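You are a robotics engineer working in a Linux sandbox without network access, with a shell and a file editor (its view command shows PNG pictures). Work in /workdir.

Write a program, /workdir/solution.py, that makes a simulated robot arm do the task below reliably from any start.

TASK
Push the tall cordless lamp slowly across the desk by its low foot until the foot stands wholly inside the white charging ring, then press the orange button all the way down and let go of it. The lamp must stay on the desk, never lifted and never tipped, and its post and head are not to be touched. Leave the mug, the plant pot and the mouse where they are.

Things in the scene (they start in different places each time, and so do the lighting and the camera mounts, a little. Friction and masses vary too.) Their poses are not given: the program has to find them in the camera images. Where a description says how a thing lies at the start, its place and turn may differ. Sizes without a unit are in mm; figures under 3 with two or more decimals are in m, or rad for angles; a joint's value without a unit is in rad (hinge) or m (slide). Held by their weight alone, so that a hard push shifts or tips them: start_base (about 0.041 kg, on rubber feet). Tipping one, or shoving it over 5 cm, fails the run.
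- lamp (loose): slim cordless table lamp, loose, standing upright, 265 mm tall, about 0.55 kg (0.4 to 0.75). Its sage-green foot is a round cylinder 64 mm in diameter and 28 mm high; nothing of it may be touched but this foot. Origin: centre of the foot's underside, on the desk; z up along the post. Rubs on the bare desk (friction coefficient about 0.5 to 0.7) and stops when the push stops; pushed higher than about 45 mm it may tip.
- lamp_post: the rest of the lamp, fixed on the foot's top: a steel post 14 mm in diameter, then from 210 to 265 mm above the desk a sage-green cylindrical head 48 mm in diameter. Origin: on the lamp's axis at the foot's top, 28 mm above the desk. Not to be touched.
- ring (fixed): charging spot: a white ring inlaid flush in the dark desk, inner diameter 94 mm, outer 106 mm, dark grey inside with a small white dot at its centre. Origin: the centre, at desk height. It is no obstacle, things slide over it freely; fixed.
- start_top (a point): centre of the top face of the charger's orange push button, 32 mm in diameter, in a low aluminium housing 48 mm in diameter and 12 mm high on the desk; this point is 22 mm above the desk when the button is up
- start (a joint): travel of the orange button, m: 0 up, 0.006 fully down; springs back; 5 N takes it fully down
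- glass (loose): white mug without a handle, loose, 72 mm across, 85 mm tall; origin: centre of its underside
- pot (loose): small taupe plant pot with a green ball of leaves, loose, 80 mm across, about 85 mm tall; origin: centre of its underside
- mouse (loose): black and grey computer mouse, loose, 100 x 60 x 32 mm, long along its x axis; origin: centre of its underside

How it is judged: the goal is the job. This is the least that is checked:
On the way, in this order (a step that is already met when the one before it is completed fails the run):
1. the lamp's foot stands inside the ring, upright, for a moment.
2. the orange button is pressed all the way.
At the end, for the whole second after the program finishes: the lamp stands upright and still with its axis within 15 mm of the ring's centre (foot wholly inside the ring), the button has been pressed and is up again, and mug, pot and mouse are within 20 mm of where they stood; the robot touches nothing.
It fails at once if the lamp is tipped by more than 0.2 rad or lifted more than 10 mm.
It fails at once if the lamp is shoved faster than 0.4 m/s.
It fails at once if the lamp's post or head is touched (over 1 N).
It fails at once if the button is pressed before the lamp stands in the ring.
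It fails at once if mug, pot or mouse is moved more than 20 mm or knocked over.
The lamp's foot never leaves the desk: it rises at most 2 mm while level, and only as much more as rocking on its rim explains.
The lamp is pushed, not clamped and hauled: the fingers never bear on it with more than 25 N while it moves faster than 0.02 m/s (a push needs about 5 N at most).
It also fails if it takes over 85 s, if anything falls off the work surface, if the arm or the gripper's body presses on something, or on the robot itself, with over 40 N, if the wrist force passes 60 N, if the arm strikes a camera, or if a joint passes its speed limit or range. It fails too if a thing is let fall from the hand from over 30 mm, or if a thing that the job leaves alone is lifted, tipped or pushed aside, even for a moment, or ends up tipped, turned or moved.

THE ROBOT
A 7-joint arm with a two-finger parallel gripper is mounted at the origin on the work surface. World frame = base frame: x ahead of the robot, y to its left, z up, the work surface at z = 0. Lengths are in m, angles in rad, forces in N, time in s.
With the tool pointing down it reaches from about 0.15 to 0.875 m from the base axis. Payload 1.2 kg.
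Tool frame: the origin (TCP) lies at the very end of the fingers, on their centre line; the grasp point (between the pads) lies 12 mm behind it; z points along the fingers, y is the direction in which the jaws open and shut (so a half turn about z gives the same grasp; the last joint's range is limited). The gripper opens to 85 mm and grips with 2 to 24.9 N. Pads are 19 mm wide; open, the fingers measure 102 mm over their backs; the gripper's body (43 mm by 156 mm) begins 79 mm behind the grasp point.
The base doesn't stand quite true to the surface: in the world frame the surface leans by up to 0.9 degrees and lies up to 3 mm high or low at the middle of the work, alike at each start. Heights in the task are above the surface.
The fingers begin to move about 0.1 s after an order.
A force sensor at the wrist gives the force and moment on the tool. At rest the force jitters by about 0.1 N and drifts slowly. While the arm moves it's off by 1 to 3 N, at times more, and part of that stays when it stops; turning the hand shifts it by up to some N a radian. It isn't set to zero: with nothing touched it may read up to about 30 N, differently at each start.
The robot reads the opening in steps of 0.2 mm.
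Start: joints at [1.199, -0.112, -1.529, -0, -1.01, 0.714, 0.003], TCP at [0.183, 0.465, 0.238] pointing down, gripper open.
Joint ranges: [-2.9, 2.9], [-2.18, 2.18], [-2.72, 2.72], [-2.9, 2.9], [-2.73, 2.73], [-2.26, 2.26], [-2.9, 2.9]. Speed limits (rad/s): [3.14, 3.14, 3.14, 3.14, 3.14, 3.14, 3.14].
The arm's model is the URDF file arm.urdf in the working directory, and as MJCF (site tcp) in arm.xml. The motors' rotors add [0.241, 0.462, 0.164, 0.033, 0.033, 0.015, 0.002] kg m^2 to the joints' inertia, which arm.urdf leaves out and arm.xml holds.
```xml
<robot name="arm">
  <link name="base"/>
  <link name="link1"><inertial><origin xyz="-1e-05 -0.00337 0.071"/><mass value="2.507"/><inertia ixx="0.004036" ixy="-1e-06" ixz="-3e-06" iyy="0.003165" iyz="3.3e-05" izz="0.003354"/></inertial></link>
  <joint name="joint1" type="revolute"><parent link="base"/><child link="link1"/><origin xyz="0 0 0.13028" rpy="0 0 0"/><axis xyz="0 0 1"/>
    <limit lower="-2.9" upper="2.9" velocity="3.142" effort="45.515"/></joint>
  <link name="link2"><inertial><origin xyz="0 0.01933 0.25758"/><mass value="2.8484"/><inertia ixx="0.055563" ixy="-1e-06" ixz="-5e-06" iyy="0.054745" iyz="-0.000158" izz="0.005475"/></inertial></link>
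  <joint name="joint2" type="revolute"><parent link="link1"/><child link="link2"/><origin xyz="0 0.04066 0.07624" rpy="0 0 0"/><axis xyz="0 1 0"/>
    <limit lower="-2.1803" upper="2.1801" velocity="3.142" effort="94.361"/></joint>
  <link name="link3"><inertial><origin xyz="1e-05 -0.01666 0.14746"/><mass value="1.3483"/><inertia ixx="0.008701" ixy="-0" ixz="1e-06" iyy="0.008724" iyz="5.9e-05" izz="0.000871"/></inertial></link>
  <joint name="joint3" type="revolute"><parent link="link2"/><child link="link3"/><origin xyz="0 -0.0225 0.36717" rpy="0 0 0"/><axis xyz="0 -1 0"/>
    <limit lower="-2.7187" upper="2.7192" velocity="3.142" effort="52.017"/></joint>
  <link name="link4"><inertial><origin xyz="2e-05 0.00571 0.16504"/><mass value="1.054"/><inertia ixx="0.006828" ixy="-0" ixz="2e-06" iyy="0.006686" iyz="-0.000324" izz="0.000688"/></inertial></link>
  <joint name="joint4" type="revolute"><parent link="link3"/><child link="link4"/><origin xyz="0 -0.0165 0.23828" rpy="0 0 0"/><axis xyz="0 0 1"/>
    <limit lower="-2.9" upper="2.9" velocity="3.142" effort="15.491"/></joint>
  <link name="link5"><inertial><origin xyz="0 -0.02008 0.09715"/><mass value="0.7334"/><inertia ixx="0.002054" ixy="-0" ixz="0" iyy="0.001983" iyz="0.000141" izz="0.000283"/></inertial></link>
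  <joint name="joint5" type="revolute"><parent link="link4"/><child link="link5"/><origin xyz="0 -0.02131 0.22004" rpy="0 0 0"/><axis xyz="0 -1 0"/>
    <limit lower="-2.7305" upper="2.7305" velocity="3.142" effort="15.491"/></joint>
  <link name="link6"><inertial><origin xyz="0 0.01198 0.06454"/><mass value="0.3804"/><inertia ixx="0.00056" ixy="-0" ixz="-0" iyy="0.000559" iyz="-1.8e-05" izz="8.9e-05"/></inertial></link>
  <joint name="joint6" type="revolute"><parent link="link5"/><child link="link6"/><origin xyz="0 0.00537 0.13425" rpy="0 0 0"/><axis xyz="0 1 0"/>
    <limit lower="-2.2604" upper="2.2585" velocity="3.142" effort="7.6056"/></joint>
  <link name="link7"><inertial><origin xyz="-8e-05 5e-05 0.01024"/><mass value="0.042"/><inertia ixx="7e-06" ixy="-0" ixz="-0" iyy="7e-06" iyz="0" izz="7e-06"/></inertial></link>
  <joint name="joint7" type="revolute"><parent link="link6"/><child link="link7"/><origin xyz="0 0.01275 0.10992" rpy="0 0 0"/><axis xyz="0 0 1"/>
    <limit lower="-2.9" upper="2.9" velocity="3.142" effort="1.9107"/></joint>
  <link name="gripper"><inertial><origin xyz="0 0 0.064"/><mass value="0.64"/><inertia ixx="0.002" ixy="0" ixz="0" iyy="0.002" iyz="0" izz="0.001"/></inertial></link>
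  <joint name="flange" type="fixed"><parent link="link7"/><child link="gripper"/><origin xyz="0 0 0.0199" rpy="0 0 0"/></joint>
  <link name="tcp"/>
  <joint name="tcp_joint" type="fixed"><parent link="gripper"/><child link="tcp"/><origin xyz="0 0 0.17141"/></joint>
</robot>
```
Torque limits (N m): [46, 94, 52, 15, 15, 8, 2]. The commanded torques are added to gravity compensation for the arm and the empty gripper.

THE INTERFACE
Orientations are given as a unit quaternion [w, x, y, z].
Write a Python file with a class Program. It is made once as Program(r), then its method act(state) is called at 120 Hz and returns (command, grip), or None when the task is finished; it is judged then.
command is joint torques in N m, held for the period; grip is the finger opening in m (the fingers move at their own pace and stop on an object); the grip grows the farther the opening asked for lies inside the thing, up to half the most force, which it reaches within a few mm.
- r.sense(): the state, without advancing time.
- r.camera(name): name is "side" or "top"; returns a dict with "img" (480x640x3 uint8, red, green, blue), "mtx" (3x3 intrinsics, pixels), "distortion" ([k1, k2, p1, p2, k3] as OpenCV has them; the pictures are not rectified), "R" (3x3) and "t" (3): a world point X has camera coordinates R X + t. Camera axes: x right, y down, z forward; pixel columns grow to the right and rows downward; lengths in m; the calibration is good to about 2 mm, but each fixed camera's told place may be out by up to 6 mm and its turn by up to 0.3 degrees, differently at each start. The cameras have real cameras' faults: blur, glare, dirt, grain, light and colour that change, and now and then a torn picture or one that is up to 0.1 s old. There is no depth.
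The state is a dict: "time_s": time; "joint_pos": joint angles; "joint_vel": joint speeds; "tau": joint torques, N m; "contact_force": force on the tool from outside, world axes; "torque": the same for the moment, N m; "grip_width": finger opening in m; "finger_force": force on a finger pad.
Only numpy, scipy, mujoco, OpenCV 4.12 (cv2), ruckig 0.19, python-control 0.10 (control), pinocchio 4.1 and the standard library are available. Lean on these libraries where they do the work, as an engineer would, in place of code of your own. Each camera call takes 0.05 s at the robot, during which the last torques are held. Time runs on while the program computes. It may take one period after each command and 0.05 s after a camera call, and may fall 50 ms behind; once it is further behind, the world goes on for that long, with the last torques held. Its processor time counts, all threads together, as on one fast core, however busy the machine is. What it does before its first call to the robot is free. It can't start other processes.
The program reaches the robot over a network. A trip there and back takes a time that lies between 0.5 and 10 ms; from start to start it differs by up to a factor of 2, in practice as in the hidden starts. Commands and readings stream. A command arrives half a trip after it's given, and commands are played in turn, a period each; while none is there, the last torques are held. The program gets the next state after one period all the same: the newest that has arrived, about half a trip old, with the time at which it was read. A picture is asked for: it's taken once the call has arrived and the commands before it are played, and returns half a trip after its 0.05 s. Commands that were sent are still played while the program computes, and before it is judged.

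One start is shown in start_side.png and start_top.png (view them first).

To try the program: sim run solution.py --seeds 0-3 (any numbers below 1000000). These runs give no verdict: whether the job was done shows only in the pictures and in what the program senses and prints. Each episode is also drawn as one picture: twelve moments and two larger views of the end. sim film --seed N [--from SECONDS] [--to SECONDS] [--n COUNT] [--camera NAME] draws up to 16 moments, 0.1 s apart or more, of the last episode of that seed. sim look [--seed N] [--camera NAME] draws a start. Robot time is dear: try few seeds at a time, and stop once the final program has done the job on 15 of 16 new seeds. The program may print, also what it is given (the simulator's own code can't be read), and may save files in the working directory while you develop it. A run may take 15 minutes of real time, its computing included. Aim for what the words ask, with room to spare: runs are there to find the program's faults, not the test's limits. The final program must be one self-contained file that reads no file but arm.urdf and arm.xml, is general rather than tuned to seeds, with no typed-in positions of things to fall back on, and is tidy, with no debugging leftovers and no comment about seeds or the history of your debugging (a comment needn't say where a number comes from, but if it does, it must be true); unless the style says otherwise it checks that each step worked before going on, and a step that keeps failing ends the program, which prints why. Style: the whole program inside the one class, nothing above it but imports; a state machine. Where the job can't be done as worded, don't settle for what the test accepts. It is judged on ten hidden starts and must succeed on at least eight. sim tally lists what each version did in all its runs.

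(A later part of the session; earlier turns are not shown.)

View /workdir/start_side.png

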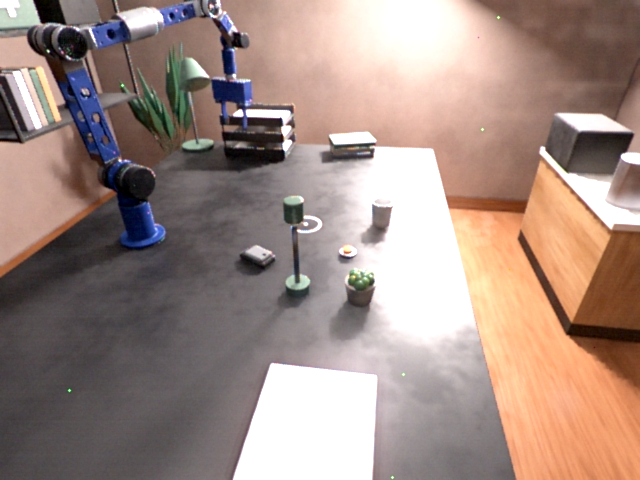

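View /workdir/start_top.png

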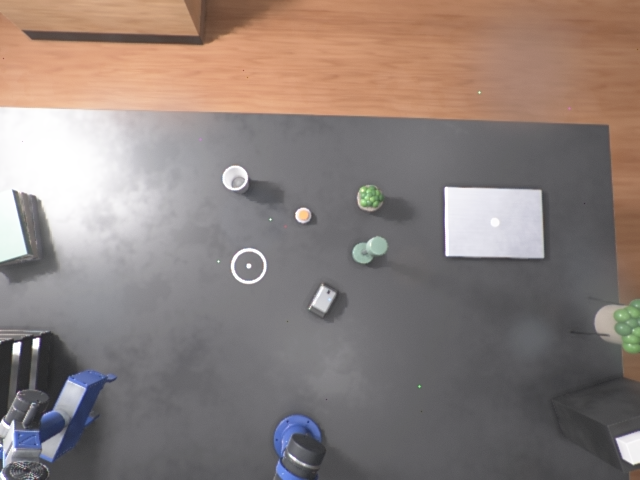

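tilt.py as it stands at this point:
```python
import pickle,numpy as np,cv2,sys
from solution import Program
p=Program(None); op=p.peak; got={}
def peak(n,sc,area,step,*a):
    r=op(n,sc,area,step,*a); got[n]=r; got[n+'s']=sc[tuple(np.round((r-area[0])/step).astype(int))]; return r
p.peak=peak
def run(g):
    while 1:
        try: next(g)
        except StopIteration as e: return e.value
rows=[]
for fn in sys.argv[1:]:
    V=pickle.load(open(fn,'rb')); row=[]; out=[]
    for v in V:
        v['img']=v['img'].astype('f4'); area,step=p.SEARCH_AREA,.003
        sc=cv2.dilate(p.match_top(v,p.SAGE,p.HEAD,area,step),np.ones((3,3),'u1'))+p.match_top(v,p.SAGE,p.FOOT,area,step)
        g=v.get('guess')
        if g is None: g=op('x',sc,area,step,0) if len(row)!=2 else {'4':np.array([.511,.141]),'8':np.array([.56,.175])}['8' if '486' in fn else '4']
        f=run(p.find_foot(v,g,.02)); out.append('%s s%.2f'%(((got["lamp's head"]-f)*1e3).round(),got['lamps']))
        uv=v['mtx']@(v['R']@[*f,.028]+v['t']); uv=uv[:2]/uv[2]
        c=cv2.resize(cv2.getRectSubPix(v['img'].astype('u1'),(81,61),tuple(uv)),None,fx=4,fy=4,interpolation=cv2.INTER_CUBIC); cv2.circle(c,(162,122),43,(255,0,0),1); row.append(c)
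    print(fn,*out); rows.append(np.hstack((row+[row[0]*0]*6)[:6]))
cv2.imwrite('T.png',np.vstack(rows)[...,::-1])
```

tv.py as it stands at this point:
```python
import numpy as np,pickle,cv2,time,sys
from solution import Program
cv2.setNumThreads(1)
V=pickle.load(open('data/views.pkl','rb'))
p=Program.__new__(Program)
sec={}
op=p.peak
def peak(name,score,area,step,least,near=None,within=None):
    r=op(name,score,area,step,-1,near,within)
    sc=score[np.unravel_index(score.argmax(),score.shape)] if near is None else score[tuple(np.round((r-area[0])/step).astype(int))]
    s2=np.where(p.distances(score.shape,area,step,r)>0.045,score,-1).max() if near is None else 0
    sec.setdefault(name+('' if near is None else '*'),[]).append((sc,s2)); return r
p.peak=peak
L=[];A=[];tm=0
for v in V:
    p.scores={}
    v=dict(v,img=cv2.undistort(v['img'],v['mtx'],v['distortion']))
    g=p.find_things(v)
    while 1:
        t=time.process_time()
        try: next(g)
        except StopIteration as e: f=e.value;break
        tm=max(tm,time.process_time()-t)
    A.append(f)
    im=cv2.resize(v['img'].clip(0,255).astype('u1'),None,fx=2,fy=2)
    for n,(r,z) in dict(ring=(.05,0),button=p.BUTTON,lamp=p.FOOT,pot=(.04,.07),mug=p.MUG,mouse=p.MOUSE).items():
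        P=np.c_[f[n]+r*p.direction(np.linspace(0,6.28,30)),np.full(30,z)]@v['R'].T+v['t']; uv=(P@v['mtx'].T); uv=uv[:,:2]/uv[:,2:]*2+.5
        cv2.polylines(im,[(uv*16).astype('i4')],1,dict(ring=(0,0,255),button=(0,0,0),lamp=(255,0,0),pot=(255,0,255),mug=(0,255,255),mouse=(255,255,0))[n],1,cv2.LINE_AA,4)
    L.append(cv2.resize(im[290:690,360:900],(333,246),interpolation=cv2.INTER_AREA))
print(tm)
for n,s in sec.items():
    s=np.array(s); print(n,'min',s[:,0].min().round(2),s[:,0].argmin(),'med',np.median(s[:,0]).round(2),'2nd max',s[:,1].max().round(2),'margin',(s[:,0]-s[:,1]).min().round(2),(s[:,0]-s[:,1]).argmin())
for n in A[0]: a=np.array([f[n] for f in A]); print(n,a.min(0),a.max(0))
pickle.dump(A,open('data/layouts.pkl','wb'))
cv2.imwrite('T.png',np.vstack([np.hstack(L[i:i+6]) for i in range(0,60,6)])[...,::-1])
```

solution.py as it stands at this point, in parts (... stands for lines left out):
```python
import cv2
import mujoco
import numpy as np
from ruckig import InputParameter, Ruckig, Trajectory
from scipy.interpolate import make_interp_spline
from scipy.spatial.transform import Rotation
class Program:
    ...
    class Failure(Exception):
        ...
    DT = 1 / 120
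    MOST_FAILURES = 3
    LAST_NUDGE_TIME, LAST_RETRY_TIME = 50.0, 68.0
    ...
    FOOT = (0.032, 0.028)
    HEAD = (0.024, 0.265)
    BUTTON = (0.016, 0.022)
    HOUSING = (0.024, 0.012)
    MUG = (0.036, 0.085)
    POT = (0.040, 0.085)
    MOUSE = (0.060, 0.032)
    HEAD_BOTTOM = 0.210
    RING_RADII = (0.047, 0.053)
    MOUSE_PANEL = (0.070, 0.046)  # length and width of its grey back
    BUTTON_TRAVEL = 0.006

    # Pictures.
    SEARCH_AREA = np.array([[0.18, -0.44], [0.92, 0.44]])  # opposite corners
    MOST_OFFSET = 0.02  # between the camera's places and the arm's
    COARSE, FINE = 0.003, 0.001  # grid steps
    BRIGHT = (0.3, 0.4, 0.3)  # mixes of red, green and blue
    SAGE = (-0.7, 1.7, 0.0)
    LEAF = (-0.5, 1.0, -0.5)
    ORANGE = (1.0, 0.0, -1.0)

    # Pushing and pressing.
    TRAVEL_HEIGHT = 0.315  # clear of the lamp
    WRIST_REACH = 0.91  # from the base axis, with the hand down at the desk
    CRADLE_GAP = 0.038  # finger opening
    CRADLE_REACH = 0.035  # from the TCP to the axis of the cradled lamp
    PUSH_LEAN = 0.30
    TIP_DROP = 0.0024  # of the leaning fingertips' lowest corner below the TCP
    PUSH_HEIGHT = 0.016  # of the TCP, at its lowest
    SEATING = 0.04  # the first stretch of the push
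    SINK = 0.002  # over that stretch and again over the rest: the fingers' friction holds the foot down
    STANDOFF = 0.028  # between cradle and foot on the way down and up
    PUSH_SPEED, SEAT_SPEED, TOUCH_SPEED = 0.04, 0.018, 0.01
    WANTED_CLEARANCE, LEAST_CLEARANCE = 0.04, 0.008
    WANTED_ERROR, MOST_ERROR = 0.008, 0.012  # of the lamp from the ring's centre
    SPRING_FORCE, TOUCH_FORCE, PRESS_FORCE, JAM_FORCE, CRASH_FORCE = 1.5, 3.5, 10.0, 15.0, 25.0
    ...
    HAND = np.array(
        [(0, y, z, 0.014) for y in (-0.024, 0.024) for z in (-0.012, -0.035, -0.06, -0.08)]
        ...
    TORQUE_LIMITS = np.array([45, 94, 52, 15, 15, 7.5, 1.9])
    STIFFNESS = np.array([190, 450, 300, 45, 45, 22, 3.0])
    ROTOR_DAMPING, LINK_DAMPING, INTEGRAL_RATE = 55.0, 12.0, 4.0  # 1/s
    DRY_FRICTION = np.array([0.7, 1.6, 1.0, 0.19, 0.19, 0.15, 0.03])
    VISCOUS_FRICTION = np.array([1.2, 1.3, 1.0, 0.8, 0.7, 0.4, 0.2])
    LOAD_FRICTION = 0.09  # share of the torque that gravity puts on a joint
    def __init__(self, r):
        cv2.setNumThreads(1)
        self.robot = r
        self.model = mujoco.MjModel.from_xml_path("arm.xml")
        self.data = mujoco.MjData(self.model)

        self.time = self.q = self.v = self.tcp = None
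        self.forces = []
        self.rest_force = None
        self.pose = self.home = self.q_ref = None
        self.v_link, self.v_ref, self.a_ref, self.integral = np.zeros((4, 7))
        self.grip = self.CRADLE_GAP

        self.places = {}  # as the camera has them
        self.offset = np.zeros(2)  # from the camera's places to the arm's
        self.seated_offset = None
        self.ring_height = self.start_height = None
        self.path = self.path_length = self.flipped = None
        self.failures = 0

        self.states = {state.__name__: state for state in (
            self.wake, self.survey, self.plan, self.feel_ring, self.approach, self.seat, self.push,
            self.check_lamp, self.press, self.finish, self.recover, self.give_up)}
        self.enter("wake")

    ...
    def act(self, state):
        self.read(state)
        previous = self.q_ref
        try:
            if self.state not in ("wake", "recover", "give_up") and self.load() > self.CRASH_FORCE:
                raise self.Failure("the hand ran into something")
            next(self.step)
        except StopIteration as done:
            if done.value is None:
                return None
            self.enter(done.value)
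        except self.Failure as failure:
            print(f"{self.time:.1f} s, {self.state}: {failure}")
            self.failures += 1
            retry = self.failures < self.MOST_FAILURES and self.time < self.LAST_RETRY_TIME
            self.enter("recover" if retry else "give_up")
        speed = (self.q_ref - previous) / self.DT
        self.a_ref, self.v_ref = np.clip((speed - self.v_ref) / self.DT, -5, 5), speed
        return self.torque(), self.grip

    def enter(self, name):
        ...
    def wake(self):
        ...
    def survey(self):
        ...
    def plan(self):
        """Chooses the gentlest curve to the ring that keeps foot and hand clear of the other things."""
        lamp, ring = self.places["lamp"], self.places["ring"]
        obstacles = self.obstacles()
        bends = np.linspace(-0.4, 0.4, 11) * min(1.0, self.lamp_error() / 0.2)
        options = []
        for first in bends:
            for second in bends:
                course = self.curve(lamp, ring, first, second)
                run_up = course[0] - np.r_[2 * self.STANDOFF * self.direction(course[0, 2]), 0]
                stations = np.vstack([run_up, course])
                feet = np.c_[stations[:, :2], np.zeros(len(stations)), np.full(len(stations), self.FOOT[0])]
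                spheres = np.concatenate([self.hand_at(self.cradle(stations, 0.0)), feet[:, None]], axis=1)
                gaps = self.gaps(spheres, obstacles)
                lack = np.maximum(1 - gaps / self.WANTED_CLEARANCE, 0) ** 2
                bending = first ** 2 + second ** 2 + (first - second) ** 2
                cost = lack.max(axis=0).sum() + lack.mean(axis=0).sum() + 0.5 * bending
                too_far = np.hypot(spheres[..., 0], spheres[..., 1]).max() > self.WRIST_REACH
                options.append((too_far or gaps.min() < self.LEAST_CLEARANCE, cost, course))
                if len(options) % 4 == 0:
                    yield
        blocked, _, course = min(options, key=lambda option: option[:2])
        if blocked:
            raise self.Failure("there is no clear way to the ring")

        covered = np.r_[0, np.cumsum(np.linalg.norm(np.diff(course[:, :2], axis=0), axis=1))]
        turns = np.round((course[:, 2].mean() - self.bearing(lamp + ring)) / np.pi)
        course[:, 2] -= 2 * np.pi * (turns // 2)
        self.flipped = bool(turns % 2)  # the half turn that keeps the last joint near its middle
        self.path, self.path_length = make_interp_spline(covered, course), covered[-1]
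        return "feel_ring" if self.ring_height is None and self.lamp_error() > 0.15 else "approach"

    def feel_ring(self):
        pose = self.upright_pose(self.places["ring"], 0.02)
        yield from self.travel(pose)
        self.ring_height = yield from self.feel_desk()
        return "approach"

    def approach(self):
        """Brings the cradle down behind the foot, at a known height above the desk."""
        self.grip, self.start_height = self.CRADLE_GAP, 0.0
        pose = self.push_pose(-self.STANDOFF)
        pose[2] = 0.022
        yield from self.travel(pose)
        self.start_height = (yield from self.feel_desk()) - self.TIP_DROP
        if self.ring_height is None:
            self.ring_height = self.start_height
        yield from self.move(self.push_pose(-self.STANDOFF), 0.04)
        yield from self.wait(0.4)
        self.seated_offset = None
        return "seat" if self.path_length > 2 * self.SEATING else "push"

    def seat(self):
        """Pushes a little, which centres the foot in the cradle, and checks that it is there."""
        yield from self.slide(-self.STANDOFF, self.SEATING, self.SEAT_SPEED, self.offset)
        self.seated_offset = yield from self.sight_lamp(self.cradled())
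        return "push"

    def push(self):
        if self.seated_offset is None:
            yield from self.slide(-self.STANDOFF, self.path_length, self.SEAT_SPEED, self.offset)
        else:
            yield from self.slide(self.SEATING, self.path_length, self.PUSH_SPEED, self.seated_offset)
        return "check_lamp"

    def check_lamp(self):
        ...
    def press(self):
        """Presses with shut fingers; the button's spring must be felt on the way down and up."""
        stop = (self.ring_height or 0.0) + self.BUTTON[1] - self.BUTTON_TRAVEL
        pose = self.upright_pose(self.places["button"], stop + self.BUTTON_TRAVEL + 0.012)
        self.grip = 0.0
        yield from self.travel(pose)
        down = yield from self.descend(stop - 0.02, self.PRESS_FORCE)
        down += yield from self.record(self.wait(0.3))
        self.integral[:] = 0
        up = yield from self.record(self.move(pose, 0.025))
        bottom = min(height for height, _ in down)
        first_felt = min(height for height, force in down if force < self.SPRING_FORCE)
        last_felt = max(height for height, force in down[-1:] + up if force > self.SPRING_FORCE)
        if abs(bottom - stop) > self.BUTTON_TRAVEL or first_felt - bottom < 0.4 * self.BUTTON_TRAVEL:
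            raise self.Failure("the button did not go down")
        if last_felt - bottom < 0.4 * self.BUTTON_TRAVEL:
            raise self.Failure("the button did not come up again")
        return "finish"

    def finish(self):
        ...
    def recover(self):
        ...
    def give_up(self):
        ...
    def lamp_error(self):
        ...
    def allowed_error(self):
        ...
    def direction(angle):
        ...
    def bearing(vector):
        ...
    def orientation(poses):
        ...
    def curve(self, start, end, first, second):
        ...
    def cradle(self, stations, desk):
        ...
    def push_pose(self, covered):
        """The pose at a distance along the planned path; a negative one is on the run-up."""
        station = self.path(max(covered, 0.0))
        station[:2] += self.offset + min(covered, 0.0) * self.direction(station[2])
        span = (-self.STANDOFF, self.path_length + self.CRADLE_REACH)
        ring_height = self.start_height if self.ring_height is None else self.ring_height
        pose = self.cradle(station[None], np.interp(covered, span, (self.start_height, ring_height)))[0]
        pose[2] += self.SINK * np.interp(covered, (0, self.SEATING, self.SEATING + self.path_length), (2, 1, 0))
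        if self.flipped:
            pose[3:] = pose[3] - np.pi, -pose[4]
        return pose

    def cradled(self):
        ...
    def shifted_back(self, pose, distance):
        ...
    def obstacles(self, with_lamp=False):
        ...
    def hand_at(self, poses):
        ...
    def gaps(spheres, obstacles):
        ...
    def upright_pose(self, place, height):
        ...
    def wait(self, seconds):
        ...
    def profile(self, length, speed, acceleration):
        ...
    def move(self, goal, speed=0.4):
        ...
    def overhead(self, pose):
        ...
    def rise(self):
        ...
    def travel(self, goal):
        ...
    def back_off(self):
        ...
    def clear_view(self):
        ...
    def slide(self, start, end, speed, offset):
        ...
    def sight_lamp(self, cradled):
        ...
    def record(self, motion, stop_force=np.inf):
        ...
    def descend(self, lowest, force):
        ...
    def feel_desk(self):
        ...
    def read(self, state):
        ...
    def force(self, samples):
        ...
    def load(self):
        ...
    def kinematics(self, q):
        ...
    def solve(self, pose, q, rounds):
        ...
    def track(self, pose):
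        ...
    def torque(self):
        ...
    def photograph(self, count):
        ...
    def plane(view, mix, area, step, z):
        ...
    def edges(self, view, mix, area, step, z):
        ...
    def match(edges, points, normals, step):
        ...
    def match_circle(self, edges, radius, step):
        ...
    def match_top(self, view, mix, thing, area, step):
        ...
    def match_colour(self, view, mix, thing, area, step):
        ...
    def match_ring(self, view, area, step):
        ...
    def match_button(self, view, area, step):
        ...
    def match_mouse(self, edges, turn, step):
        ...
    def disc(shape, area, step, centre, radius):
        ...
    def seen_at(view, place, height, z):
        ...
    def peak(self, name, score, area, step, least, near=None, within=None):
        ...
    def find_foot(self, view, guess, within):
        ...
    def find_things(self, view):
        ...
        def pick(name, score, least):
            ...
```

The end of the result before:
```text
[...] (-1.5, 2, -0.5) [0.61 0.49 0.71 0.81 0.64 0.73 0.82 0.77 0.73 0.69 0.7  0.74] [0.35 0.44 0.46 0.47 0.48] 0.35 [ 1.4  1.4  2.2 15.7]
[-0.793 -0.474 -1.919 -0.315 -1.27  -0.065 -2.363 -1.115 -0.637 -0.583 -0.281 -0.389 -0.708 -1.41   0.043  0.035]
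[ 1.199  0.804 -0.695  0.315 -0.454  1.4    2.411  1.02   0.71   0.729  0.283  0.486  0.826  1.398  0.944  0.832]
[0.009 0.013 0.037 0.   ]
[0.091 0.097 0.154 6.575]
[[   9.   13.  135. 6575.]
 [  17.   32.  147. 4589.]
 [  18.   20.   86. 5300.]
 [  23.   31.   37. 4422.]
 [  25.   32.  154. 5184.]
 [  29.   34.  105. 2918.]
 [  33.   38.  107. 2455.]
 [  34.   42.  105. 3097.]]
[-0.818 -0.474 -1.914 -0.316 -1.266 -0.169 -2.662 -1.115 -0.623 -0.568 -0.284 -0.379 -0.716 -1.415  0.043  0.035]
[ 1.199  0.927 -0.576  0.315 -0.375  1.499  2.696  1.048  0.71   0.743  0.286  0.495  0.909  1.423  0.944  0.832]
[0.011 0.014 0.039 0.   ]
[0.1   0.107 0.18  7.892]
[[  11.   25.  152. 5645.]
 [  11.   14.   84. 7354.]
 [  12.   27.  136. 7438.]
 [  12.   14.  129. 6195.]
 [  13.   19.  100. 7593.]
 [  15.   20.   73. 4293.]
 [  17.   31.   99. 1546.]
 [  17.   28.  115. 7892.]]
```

```bash
cd /workdir; python - <<'E'
s=open('solution.py').read()
s=s.replace("SAGE = (-0.7, 1.7, 0.0)","SAGE = (-1.25, 2.15, -0.35)")
s=s.replace("        turns = np.round((course[:, 2].mean() - self.bearing(lamp + ring)) / np.pi)\n","        twist = course[:, 2] - self.bearing(course)\n        turns = np.round((twist.min() + twist.max()) / 2 / np.pi)\n")
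open('solution.py','w').write(s)
d=open('dev.py').read()
open('dev2.py','w').write(d+'''    def seat(s):
        n=yield from super().seat()
        s.seated_offset=s.seated_offset+(np.array([-.012,0]) if s.first['lamp'][1]>0 else np.array([.003,.012]))
        return n
''')
E
python tv.py | head -12; python tp.py r | head -3; rm data/log_* data/v_*; sim run dev2.py --seeds 0-1; python tilt.py data/v_*
```

View /workdir/T.png

```text
[-0.818 -0.474 -1.914 -0.316 -1.266 -0.169 -2.573 -1.115 -0.623 -0.568 -0.284 -0.379 -0.716 -1.415  0.043  0.035]
[ 1.199  0.927 -0.576  0.315 -0.375  1.499  2.527  1.048  0.71   0.743  0.286  0.495  0.909  1.423  0.944  0.832]
[0.011 0.014 0.039 0.   ]
seed 0: ran (71.16 s, 0.05 s of it while the program computed)
  peaks (forces smoothed over 0.04 s; joint_speed as a share of its limit): {'wrist_N': 10.83, 'joint_speed': 0.46}
  printed:
    ring [0.587 0.234] button [ 0.68  -0.008] lamp [ 0.589 -0.192] pot [ 0.759 -0.179] mug [0.783 0.247] mouse [ 0.396 -0.086]
    41.1 s, check_lamp: the lamp stands 13 mm from the ring's centre
    Done: lamp 5 mm from the ring's centre, button pressed and let go.
    589_-192 wake@0.0 survey@0.9 [-2.0 +2.0] plan@1.8 feel_ring@2.0 approach@9.1 seat@19.2 [+3.0 +1.0] push@24.4 check_lamp@35.4 [+5.0 +12.0] recover@41.1 survey@41.4 [+0.0 -1.0] plan@42.4 approach@42.6 push@50.2 check_lamp@53.3 [+1.0 +2.0] press@58.9 (low 18.4 felt 5.6 F 10.1) (low 18.4 felt 0.0 F 10.9) (low 18.4 felt 5.5 F 11.0) finish@67.8
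    offset [-0.006 -0.003] desk 0.004324172370387222 0.004029393253090291
seed 1: ran (71.18 s, 0.05 s of it while the program computed)
  peaks (forces smoothed over 0.04 s; joint_speed as a share of its limit): {'wrist_N': 10.83, 'joint_speed': 0.44}
  printed:
    ring [ 0.547 -0.136] button [ 0.638 -0.014] lamp [0.487 0.247] pot [0.765 0.22 ] mug [ 0.753 -0.206] mouse [0.396 0.079]
    40.4 s, check_lamp: the lamp stands 11 mm from the ring's centre
    Done: lamp 5 mm from the ring's centre, button pressed and let go.
    487_247 wake@0.0 survey@0.9 [+1.0 +0.0] plan@1.8 feel_ring@2.0 approach@9.8 seat@19.1 [-4.0 +11.0] push@24.3 check_lamp@34.4 [-11.0 +1.0] recover@40.4 survey@40.8 [-1.0 -1.0] plan@41.7 approach@42.0 push@50.1 check_lamp@53.1 [-3.0 -2.0] press@59.2 (low 18.4 felt 5.8 F 10.1) (low 18.4 felt 0.0 F 11.0) (low 18.4 felt 6.2 F 11.0) finish@67.8
    offset [ 0.006 -0.01 ] desk 0.0024238383173570822 0.0021681113646325745
seed 0 drawn, picture: /workdir/pics/film_26_0.png
seed 1 drawn, picture: /workdir/pics/film_26_1.png
2 run
data/v_487_247.pkl [ 3. -2.] s0.81 [ 2. -2.] s0.75 [ 2. -2.] s0.62 [ 2. -3.] s0.62 [ 3. -2.] s0.65
data/v_589_-192.pkl [ 2. -1.] s0.75 [1. 0.] s0.72 [ 1. -1.] s0.67 [ 1. -1.] s0.67 [1. 1.] s0.69
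Traceback (most recent call last):
  File "/workdir/tv.py", line 21, in <module>
    try: next(g)
         ~~~~^^^
  File "/workdir/solution.py", line 649, in find_things
    found["ring"] = self.peak("ring", self.match_ring(view, area, step), area, step, 0.3)
                    ~~~~~~~~~^^^^^^^^^^^^^^^^^^^^^^^^^^^^^^^^^^^^^^^^^^^^^^^^^^^^^^^^^^^^
  File "/workdir/tv.py", line 11, in peak
    s2=np.where(p.distances(score.shape,area,step,r)>0.045,score,-1).max() if near is None else 0
                ^^^^^^^^^^^
AttributeError: 'Program' object has no attribute 'distances'
```

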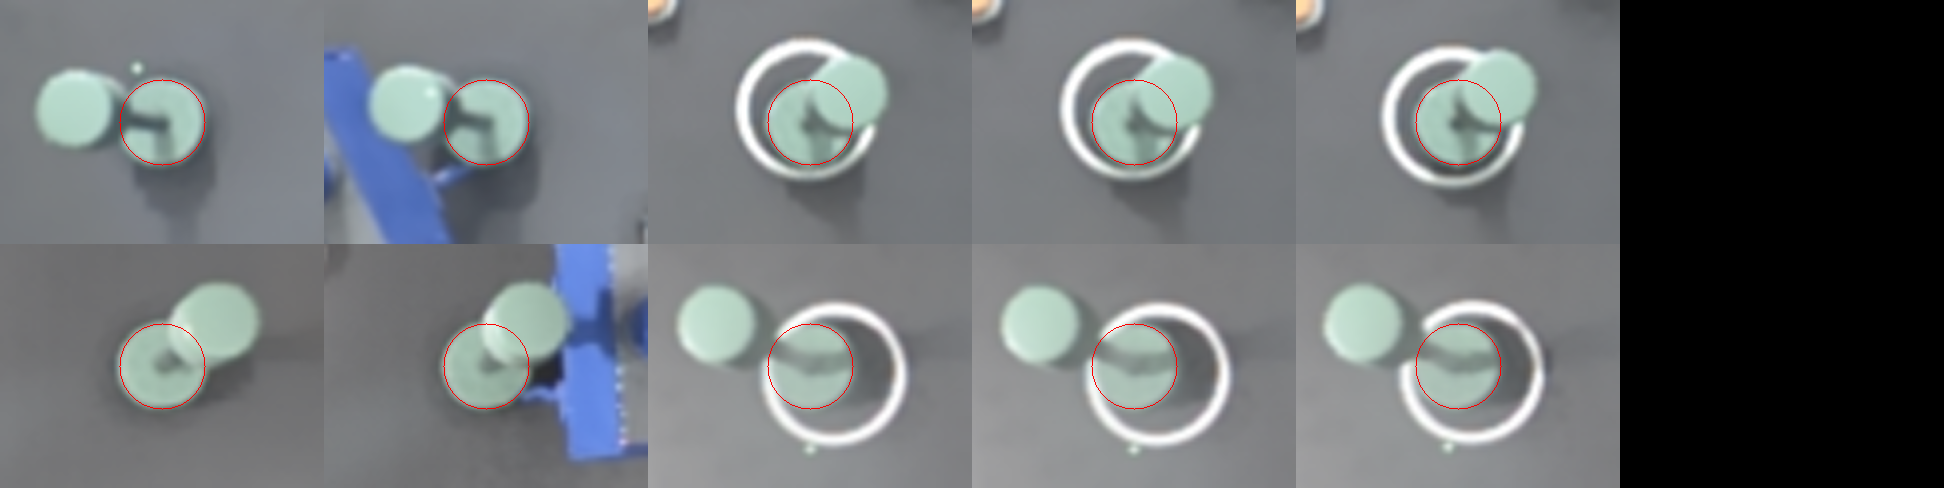

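```bash
cd /workdir; python - <<'E'
s=open('solution.py').read()
s=s.replace("max(height for height, force in down[-1:] + up if force > self.SPRING_FORCE)","max((height for height, force in up if force > self.SPRING_FORCE), default=bottom)")
s=s.replace('''            self.failures += 1
''','''            if self.state == "give_up":
                return None
            self.failures += 1
''')
s=s.replace('''        self.grip, self.start_height = self.CRADLE_GAP, 0.0
        pose = self.push_pose(-self.STANDOFF)
        pose[2] = 0.022
''','''        self.grip = self.CRADLE_GAP
        pose = self.push_pose(-self.STANDOFF)
        pose[2] = self.HOVER_HEIGHT
''').replace('self.upright_pose(self.places["ring"], 0.02)','self.upright_pose(self.places["ring"], self.HOVER_HEIGHT)')
s=s.replace("    WRIST_REACH =","    HOVER_HEIGHT = 0.02  # from which the desk is felt for\n    WRIST_REACH =")
s=s.replace("        self.ring_height = self.start_height = None\n","        self.ring_height = self.start_height = 0.0  # of the desk at both ends of the push\n        self.ring_felt = False\n")
s=s.replace('if self.ring_height is None and self.lamp_error() > 0.15','if not self.ring_felt and self.lamp_error() > 0.15')
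s=s.replace("        self.ring_height = yield from self.feel_desk()\n","        self.ring_height = yield from self.feel_desk()\n        self.ring_felt = True\n")
s=s.replace("        if self.ring_height is None:\n","        if not self.ring_felt:\n").replace("(self.ring_height or 0.0)","self.ring_height")
s=s.replace("        ring_height = self.start_height if self.ring_height is None else self.ring_height\n","").replace("(self.start_height, ring_height)","(self.start_height, self.ring_height)")
s=s.replace("    def feel_ring(self):\n",'    def feel_ring(self):\n        """Touches the desk in the ring, so that the push can follow the desk\'s slope."""\n')
s=s.replace("    def push(self):\n",'    def push(self):\n        """The rest of the way, or the whole of a nudge too short for seating."""\n')
open('solution.py','w').write(s)
t=open('tv.py').read().replace("p.distances(score.shape,area,step,r)>0.045","~p.disc(score.shape,area,step,r,.045)").replace("pickle.dump(A,open('data/layouts.pkl','wb'))","B=pickle.load(open('data/layouts.pkl','rb')); print({n:max(np.linalg.norm(a[n]-b[n]) for a,b in zip(A,B)).round(4) for n in A[0]})")
open('tv.py','w').write(t)
E
python tv.py; sed -n 1,470p solution.py; awk 'length>120' solution.py
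```

```text
0.04521597700000157
ring min 0.71 9 med 0.85 2nd max 0.23 margin 0.52 11
button min 0.87 11 med 0.93 2nd max 0.64 margin 0.29 38
lamp min 0.59 56 med 0.72 2nd max 0.48 margin 0.2 40
pot min 0.59 28 med 0.99 2nd max 0.71 margin 0.26 57
mug min 0.5 31 med 0.76 2nd max 0.54 margin 0.12 31
mouse min 0.76 32 med 0.83 2nd max 0.57 margin 0.26 54
ring* min 0.64 9 med 0.91 2nd max 0.0 margin 0.64 9
button* min 0.81 9 med 0.93 2nd max 0.0 margin 0.81 9
lamp* min 0.58 56 med 0.72 2nd max 0.0 margin 0.58 56
lamp's head* min 0.63 38 med 0.78 2nd max 0.0 margin 0.63 38
lamp's foot* min 0.52 56 med 0.72 2nd max 0.0 margin 0.52 56
ring [ 0.505 -0.245] [0.617 0.235]
button [ 0.607 -0.088] [0.732 0.073]
lamp [ 0.453 -0.285] [0.666 0.279]
pot [ 0.699 -0.233] [0.816 0.247]
mug [ 0.708 -0.23 ] [0.813 0.247]
mouse [ 0.33  -0.086] [0.444 0.094]
{'ring': np.float64(0.0), 'button': np.float64(0.0), 'lamp': np.float64(0.0014), 'pot': np.float64(0.0), 'mug': np.float64(0.0), 'mouse': np.float64(0.0)}
import cv2
import mujoco
import numpy as np
from ruckig import InputParameter, Ruckig, Trajectory
from scipy.interpolate import make_interp_spline
from scipy.spatial.transform import Rotation


class Program:
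    """Pushes the lamp into the charging ring, then presses the charger's button.

    The half-open fingertips form a cradle behind the lamp's foot, with the hand leaning
    away from the post. The top camera finds things by their outlines, the desk's height
    is found by touch, and seeing the lamp in the cradle gives the camera's offset.

    Each state is a generator that yields once per control period and returns the name
    of the next state. A pose is (x, y, z, yaw, lean): the TCP's place, the hand's turn
    about the vertical, and how far the fingers point from straight down towards that yaw.
    """

    class Failure(Exception):
        """A step did not work."""

    DT = 1 / 120
    MOST_FAILURES = 3
    LAST_NUDGE_TIME, LAST_RETRY_TIME = 50.0, 68.0

    # Things: (radius, height of the top).
    FOOT = (0.032, 0.028)
    HEAD = (0.024, 0.265)
    BUTTON = (0.016, 0.022)
    HOUSING = (0.024, 0.012)
    MUG = (0.036, 0.085)
    POT = (0.040, 0.085)
    MOUSE = (0.060, 0.032)
    HEAD_BOTTOM = 0.210
    RING_RADII = (0.047, 0.053)
    MOUSE_PANEL = (0.070, 0.046)  # length and width of its grey back
    BUTTON_TRAVEL = 0.006

    # Pictures.
    SEARCH_AREA = np.array([[0.18, -0.44], [0.92, 0.44]])  # opposite corners
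    MOST_OFFSET = 0.02  # between the camera's places and the arm's
    COARSE, FINE = 0.003, 0.001  # grid steps
    BRIGHT = (0.3, 0.4, 0.3)  # mixes of red, green and blue
    SAGE = (-1.25, 2.15, -0.35)
    LEAF = (-0.5, 1.0, -0.5)
    ORANGE = (1.0, 0.0, -1.0)

    # Pushing and pressing.
    TRAVEL_HEIGHT = 0.315  # clear of the lamp
    HOVER_HEIGHT = 0.02  # from which the desk is felt for
    WRIST_REACH = 0.91  # from the base axis, with the hand down at the desk
    CRADLE_GAP = 0.038  # finger opening
    CRADLE_REACH = 0.035  # from the TCP to the axis of the cradled lamp
    PUSH_LEAN = 0.30
    TIP_DROP = 0.0024  # of the leaning fingertips' lowest corner below the TCP
    PUSH_HEIGHT = 0.016  # of the TCP, at its lowest
    SEATING = 0.04  # the first stretch of the push
    SINK = 0.002  # over that stretch and again over the rest: the fingers' friction holds the foot down
    STANDOFF = 0.028  # between cradle and foot on the way down and up
    PUSH_SPEED, SEAT_SPEED, TOUCH_SPEED = 0.04, 0.018, 0.01
    WANTED_CLEARANCE, LEAST_CLEARANCE = 0.04, 0.008
    WANTED_ERROR, MOST_ERROR = 0.008, 0.012  # of the lamp from the ring's centre
    SPRING_FORCE, TOUCH_FORCE, PRESS_FORCE, JAM_FORCE, CRASH_FORCE = 1.5, 3.5, 10.0, 15.0, 25.0

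    # The hand as spheres in the tool frame, (x, y, z, radius): fingers, body and wrist.
    HAND = np.array(
        [(0, y, z, 0.014) for y in (-0.024, 0.024) for z in (-0.012, -0.035, -0.06, -0.08)]
        + [(x, y, -0.102, 0.013) for x in (-0.011, 0.011) for y in np.linspace(-0.068, 0.068, 7)]
        + [(0, y, -0.15, 0.028) for y in (-0.056, 0, 0.056)]
        + [(0, 0, -0.2, 0.035), (0, 0, -0.25, 0.035), (0, 0, -0.3, 0.06)])

    # Joint control.
    TORQUE_LIMITS = np.array([45, 94, 52, 15, 15, 7.5, 1.9])
    STIFFNESS = np.array([190, 450, 300, 45, 45, 22, 3.0])
    ROTOR_DAMPING, LINK_DAMPING, INTEGRAL_RATE = 55.0, 12.0, 4.0  # 1/s
    DRY_FRICTION = np.array([0.7, 1.6, 1.0, 0.19, 0.19, 0.15, 0.03])
    VISCOUS_FRICTION = np.array([1.2, 1.3, 1.0, 0.8, 0.7, 0.4, 0.2])
    LOAD_FRICTION = 0.09  # share of the torque that gravity puts on a joint

    def __init__(self, r):
        cv2.setNumThreads(1)
        self.robot = r
        self.model = mujoco.MjModel.from_xml_path("arm.xml")
        self.data = mujoco.MjData(self.model)

        self.time = self.q = self.v = self.tcp = None
        self.forces = []
        self.rest_force = None
        self.pose = self.home = self.q_ref = None
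        self.v_link, self.v_ref, self.a_ref, self.integral = np.zeros((4, 7))
        self.grip = self.CRADLE_GAP

        self.places = {}  # as the camera has them
        self.offset = np.zeros(2)  # from the camera's places to the arm's
        self.seated_offset = None
        self.ring_height = self.start_height = 0.0  # of the desk at both ends of the push
        self.ring_felt = False
        self.path = self.path_length = self.flipped = None
        self.failures = 0

        self.states = {state.__name__: state for state in (
            self.wake, self.survey, self.plan, self.feel_ring, self.approach, self.seat, self.push,
            self.check_lamp, self.press, self.finish, self.recover, self.give_up)}
        self.enter("wake")

    # ------------------------------------------------------------------ state machine

    def act(self, state):
        self.read(state)
        previous = self.q_ref
        try:
            if self.state not in ("wake", "recover", "give_up") and self.load() > self.CRASH_FORCE:
                raise self.Failure("the hand ran into something")
            next(self.step)
        except StopIteration as done:
            if done.value is None:
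                return None
            self.enter(done.value)
        except self.Failure as failure:
            print(f"{self.time:.1f} s, {self.state}: {failure}")
            if self.state == "give_up":
                return None
            self.failures += 1
            retry = self.failures < self.MOST_FAILURES and self.time < self.LAST_RETRY_TIME
            self.enter("recover" if retry else "give_up")
        speed = (self.q_ref - previous) / self.DT
        self.a_ref, self.v_ref = np.clip((speed - self.v_ref) / self.DT, -5, 5), speed
        return self.torque(), self.grip

    def enter(self, name):
        self.state, self.step = name, self.states[name]()

    def wake(self):
        """Eases the joints onto an exactly upright hand and zeroes the force sensor."""
        start, change = self.q_ref, self.solve(self.pose, self.q_ref, 10) - self.q_ref
        for share in self.profile(1.0, 3.0, 20.0):
            self.q_ref = start + share * change
            yield
        yield from self.wait(0.2)
        self.rest_force = self.force(20)
        self.home = self.pose[:2]
        return "survey"

    def survey(self):
        view = yield from self.photograph(6)
        self.places = yield from self.find_things(view)
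        return "press" if self.lamp_error() <= self.allowed_error() else "plan"

    def plan(self):
        """Chooses the gentlest curve to the ring that keeps foot and hand clear of the other things."""
        lamp, ring = self.places["lamp"], self.places["ring"]
        obstacles = self.obstacles()
        bends = np.linspace(-0.4, 0.4, 11) * min(1.0, self.lamp_error() / 0.2)
        options = []
        for first in bends:
            for second in bends:
                course = self.curve(lamp, ring, first, second)
                run_up = course[0] - np.r_[2 * self.STANDOFF * self.direction(course[0, 2]), 0]
                stations = np.vstack([run_up, course])
                feet = np.c_[stations[:, :2], np.zeros(len(stations)), np.full(len(stations), self.FOOT[0])]
                spheres = np.concatenate([self.hand_at(self.cradle(stations, 0.0)), feet[:, None]], axis=1)
                gaps = self.gaps(spheres, obstacles)
                lack = np.maximum(1 - gaps / self.WANTED_CLEARANCE, 0) ** 2
                bending = first ** 2 + second ** 2 + (first - second) ** 2
                cost = lack.max(axis=0).sum() + lack.mean(axis=0).sum() + 0.5 * bending
                too_far = np.hypot(spheres[..., 0], spheres[..., 1]).max() > self.WRIST_REACH
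                options.append((too_far or gaps.min() < self.LEAST_CLEARANCE, cost, course))
                if len(options) % 4 == 0:
                    yield
        blocked, _, course = min(options, key=lambda option: option[:2])
        if blocked:
            raise self.Failure("there is no clear way to the ring")

        covered = np.r_[0, np.cumsum(np.linalg.norm(np.diff(course[:, :2], axis=0), axis=1))]
        twist = course[:, 2] - self.bearing(course)
        turns = np.round((twist.min() + twist.max()) / 2 / np.pi)
        course[:, 2] -= 2 * np.pi * (turns // 2)
        self.flipped = bool(turns % 2)  # the half turn that keeps the last joint near its middle
        self.path, self.path_length = make_interp_spline(covered, course), covered[-1]
        return "feel_ring" if not self.ring_felt and self.lamp_error() > 0.15 else "approach"

    def feel_ring(self):
        """Touches the desk in the ring, so that the push can follow the desk's slope."""
        pose = self.upright_pose(self.places["ring"], self.HOVER_HEIGHT)
        yield from self.travel(pose)
        self.ring_height = yield from self.feel_desk()
        self.ring_felt = True
        return "approach"

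    def approach(self):
        """Brings the cradle down behind the foot, at a known height above the desk."""
        self.grip = self.CRADLE_GAP
        pose = self.push_pose(-self.STANDOFF)
        pose[2] = self.HOVER_HEIGHT
        yield from self.travel(pose)
        self.start_height = (yield from self.feel_desk()) - self.TIP_DROP
        if not self.ring_felt:
            self.ring_height = self.start_height
        yield from self.move(self.push_pose(-self.STANDOFF), 0.04)
        yield from self.wait(0.4)
        self.seated_offset = None
        return "seat" if self.path_length > 2 * self.SEATING else "push"

    def seat(self):
        """Pushes a little, which centres the foot in the cradle, and checks that it is there."""
        yield from self.slide(-self.STANDOFF, self.SEATING, self.SEAT_SPEED, self.offset)
        self.seated_offset = yield from self.sight_lamp(self.cradled())
        return "push"

    def push(self):
        """The rest of the way, or the whole of a nudge too short for seating."""
        if self.seated_offset is None:
            yield from self.slide(-self.STANDOFF, self.path_length, self.SEAT_SPEED, self.offset)
        else:
            yield from self.slide(self.SEATING, self.path_length, self.PUSH_SPEED, self.seated_offset)
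        return "check_lamp"

    def check_lamp(self):
        cradled = self.cradled()
        yield from self.clear_view()
        self.offset = yield from self.sight_lamp(cradled)
        if self.lamp_error() > self.allowed_error():
            raise self.Failure(f"the lamp stands {1000 * self.lamp_error():.0f} mm from the ring's centre")
        return "press"

    def press(self):
        """Presses with shut fingers; the button's spring must be felt on the way down and up."""
        stop = self.ring_height + self.BUTTON[1] - self.BUTTON_TRAVEL
        pose = self.upright_pose(self.places["button"], stop + self.BUTTON_TRAVEL + 0.012)
        self.grip = 0.0
        yield from self.travel(pose)
        down = yield from self.descend(stop - 0.02, self.PRESS_FORCE)
        down += yield from self.record(self.wait(0.3))
        self.integral[:] = 0
        up = yield from self.record(self.move(pose, 0.025))
        bottom = min(height for height, _ in down)
        first_felt = min(height for height, force in down if force < self.SPRING_FORCE)
        last_felt = max((height for height, force in up if force > self.SPRING_FORCE), default=bottom)
        if abs(bottom - stop) > self.BUTTON_TRAVEL or first_felt - bottom < 0.4 * self.BUTTON_TRAVEL:
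            raise self.Failure("the button did not go down")
        if last_felt - bottom < 0.4 * self.BUTTON_TRAVEL:
            raise self.Failure("the button did not come up again")
        return "finish"

    def finish(self):
        yield from self.rise()
        yield from self.wait(0.3)
        print(f"Done: lamp {1000 * self.lamp_error():.0f} mm from the ring's centre, button pressed and let go.")

    def recover(self):
        yield from self.clear_view()
        return "survey"

    def give_up(self):
        print("Giving up: no tries or time left after the failure above.")
        yield from self.back_off()
        yield from self.rise()

    def lamp_error(self):
        return np.linalg.norm(self.places["lamp"] - self.places["ring"])

    def allowed_error(self):
        """A lamp that is inside the ring but off its centre is nudged only while there is time."""
        return self.WANTED_ERROR if self.failures < 2 and self.time < self.LAST_NUDGE_TIME else self.MOST_ERROR

    # ------------------------------------------------------------------ geometry

    @staticmethod
    def direction(angle):
        return np.stack([np.cos(angle), np.sin(angle)], -1)

    @staticmethod
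    def bearing(vector):
        return np.arctan2(vector[..., 1], vector[..., 0])

    @staticmethod
    def orientation(poses):
        return Rotation.from_euler("ZY", np.stack([poses[..., 3], np.pi - poses[..., 4]], -1))

    def curve(self, start, end, first, second):
        """Stations (x, y, heading) on a cubic that bulges sideways by two shares of its chord."""
        t = np.linspace(0, 1, 25)[:, None]
        chord = end - start
        side = np.array([-chord[1], chord[0]])
        places = start + t * chord + 3 * t * (1 - t) * (first * (1 - t) + second * t) * side
        slope = 3 * (first * (1 - t) * (1 - 3 * t) + second * t * (2 - 3 * t))
        return np.c_[places, self.bearing(chord) + np.arctan(slope)]

    def cradle(self, stations, desk):
        """The poses that hold the lamp at stations."""
        poses = np.zeros((len(stations), 5))
        poses[:, :2] = stations[:, :2] - self.CRADLE_REACH * self.direction(stations[:, 2])
        poses[:, 2], poses[:, 3], poses[:, 4] = desk + self.PUSH_HEIGHT, stations[:, 2], self.PUSH_LEAN
        return poses

    def push_pose(self, covered):
        """The pose at a distance along the planned path; a negative one is on the run-up."""
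        station = self.path(max(covered, 0.0))
        station[:2] += self.offset + min(covered, 0.0) * self.direction(station[2])
        span = (-self.STANDOFF, self.path_length + self.CRADLE_REACH)
        pose = self.cradle(station[None], np.interp(covered, span, (self.start_height, self.ring_height)))[0]
        pose[2] += self.SINK * np.interp(covered, (0, self.SEATING, self.SEATING + self.path_length), (2, 1, 0))
        if self.flipped:
            pose[3:] = pose[3] - np.pi, -pose[4]
        return pose

    def cradled(self):
        """Where the lamp's axis is, by the arm's reckoning, when the foot rests against both fingers."""
        return self.tcp[:2] + self.CRADLE_REACH * np.sign(self.pose[4]) * self.direction(self.pose[3])

    def shifted_back(self, pose, distance):
        """The pose moved level, away from where its fingers point."""
        return pose - np.r_[distance * np.sign(pose[4]) * self.direction(pose[3]), 0, 0, 0]

    def obstacles(self, with_lamp=False):
        """Upright cylinders (x, y, radius, height)."""
        things = [("button", (self.HOUSING[0], self.BUTTON[1])), ("mug", self.MUG), ("pot", self.POT),
                  ("mouse", self.MOUSE)]
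        if with_lamp:
            things = things[1:] + [("lamp", self.FOOT), ("lamp", self.HEAD)]
        return np.array([[*self.places[name], *size] for name, size in things])

    def hand_at(self, poses):
        centres = poses[:, None, :3] + self.HAND[:, :3] @ self.orientation(poses).as_matrix().transpose(0, 2, 1)
        return np.dstack([centres, np.tile(self.HAND[:, 3], (len(poses), 1))])

    @staticmethod
    def gaps(spheres, obstacles):
        """The least gap between each set of spheres and each obstacle.

        Room overhead counts double, as heights are known better than places.
        """
        x, y, z, radius = np.moveaxis(spheres, -1, 0)[..., None]
        beside = np.hypot(x - obstacles[:, 0], y - obstacles[:, 1]) - obstacles[:, 2]
        above = z - obstacles[:, 3]
        above += np.maximum(above - radius, 0)
        return (np.where(above > 0, np.hypot(np.maximum(beside, 0), above), beside) - radius).min(axis=1)

    def upright_pose(self, place, height):
        """An upright hand over a place, turned so that it has most room on the way down."""
        obstacles = self.obstacles(with_lamp=True)
        heights = np.linspace(height - 0.02, self.TRAVEL_HEIGHT, 12)
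        options = []
        present = self.pose[3] - self.bearing(self.pose)
        for twist in np.linspace(-np.pi / 2, np.pi / 2, 13):
            yaw = self.bearing(place) + twist
            gaps = self.gaps(self.hand_at(np.array([[*place, z, yaw, 0] for z in heights])), obstacles).min(axis=0)
            lack = np.maximum(1 - gaps / self.WANTED_CLEARANCE, 0) ** 2
            options.append((gaps.min() < self.LEAST_CLEARANCE, lack.sum() + 0.01 * abs(twist - present), yaw))
        blocked, _, yaw = min(options)
        if blocked:
            raise self.Failure("there is no room for the hand")
        return np.r_[place + self.offset, height, yaw, 0.0]

    # ------------------------------------------------------------------ motions

    def wait(self, seconds):
        for _ in range(round(seconds / self.DT)):
            yield

    def profile(self, length, speed, acceleration):
        """The distance covered at each period of a smooth move from rest to rest."""
        goal, trajectory = InputParameter(1), Trajectory(1)
        goal.current_position, goal.target_position = [0.0], [length]
        goal.max_velocity, goal.max_acceleration, goal.max_jerk = [speed], [acceleration], [5 * acceleration]
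        Ruckig(1).calculate(goal, trajectory)
        for time in np.arange(self.DT, trajectory.duration + self.DT, self.DT):
            yield trajectory.at_time(min(time, trajectory.duration))[0][0]

    def move(self, goal, speed=0.4):
        """Straight to a pose."""
        start, change = self.pose, goal - self.pose
        wrist_turn = change[3] - self.bearing(goal) + self.bearing(start)
        length = max(np.linalg.norm(change[:3]), 0.3 * abs(wrist_turn), 0.3 * abs(change[4]), 1e-6)
        for covered in self.profile(length, speed, max(2.5 * speed, 0.1)):
            self.track(start + change * covered / length)
            yield

    def overhead(self, pose):
        """Where the way down to a pose begins: upright, and for a push well behind the lamp's head."""
        pose = self.shifted_back(pose, 0.1 * max(self.TRAVEL_HEIGHT - pose[2], 0))
        pose[2], pose[4] = self.TRAVEL_HEIGHT, 0.0
        return pose

    def rise(self):
        yield from self.move(self.overhead(self.pose), 0.25)

    def travel(self, goal):
        """Up, across above everything, and down to a pose."""
        yield from self.rise()
        yield from self.move(self.overhead(goal))
        yield from self.move(goal, 0.22)

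    def back_off(self):
        """Takes a leaning hand off the lamp's foot."""
        self.integral[:] = 0
        yield from self.move(self.shifted_back(self.pose, self.STANDOFF), 0.04)

    def clear_view(self):
        """Takes the arm out of the top camera's way, without turning the last joint."""
        yield from self.back_off()
        yaw = self.pose[3] + self.bearing(self.home) - self.bearing(self.pose)
        yield from self.travel(np.r_[self.home, self.TRAVEL_HEIGHT, yaw, 0.0])
        yield from self.wait(0.2)

    def slide(self, start, end, speed, offset):
        """Along a stretch of the planned path, easing over to a new camera offset."""
        old = self.offset
        for covered in self.profile(end - start, speed, 0.05):
            share = min(covered / min(end - start, 0.1), 1.0)
            self.offset = old + (offset - old) * share ** 2 * (3 - 2 * share)
            self.track(self.push_pose(start + covered))
            if self.load() > self.JAM_FORCE:
                raise self.Failure("the lamp does not slide")
            yield
        yield from self.wait(0.25)

    def sight_lamp(self, cradled):
        """Finds the lamp where the cradle put it; returns the camera offset that this shows."""
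        view = yield from self.photograph(5)
        self.places["lamp"] = yield from self.find_foot(view, cradled - self.offset, 0.03)
        if np.linalg.norm(cradled - self.places["lamp"]) > self.MOST_OFFSET:
            raise self.Failure("the lamp is not where the cradle should have put it")
        return cradled - self.places["lamp"]

    def record(self, motion, stop_force=np.inf):
        """Runs a motion, noting (height, upward force); cuts it short once stalled with a force."""
        trace = []
        for _ in motion:
            trace.append((self.tcp[2], self.force(6)[2] - self.rest_force[2]))
            stalled = len(trace) > 30 and trace[-10][0] - self.tcp[2] < 0.4 * self.TOUCH_SPEED * 9 * self.DT
            if stalled and trace[-1][1] > stop_force:
                break
            yield
        return trace

    def descend(self, lowest, force):
        """Slowly down until something stops the fingers with a force."""
        yield from self.wait(0.4)
        self.rest_force = self.force(24)
        trace = yield from self.record(self.move(np.r_[self.pose[:2], lowest, self.pose[3:]], self.TOUCH_SPEED), force)
        if trace[-1][1] <= force:
            raise self.Failure("the fingers met nothing on the way down")
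        return trace

    def feel_desk(self):
        """The TCP's height when the fingertips touch the desk."""
        yield from self.descend(-0.02, self.TOUCH_FORCE)
        self.integral[:] = 0
        if self.tcp[2] > 0.014:
            raise self.Failure("the fingers met something above the desk")
        return self.tcp[2]

    # ------------------------------------------------------------------ arm

    def read(self, state):
        q, time = np.array(state["joint_pos"]), state["time_s"]
        self.tcp, rotation, _ = self.kinematics(q)
        if self.q is None:
            self.q_ref = q
            self.pose = np.r_[self.tcp, self.bearing(rotation[:, 1]) - np.pi / 2, 0.0]
        elif time > self.time:
            self.v_link = (q - self.q) / (time - self.time)
        self.q, self.v, self.time = q, np.array(state["joint_vel"]), time
        self.forces = self.forces[-30:] + [np.array(state["contact_force"])]

    def force(self, samples):
        return np.mean(self.forces[-samples:], axis=0)
```

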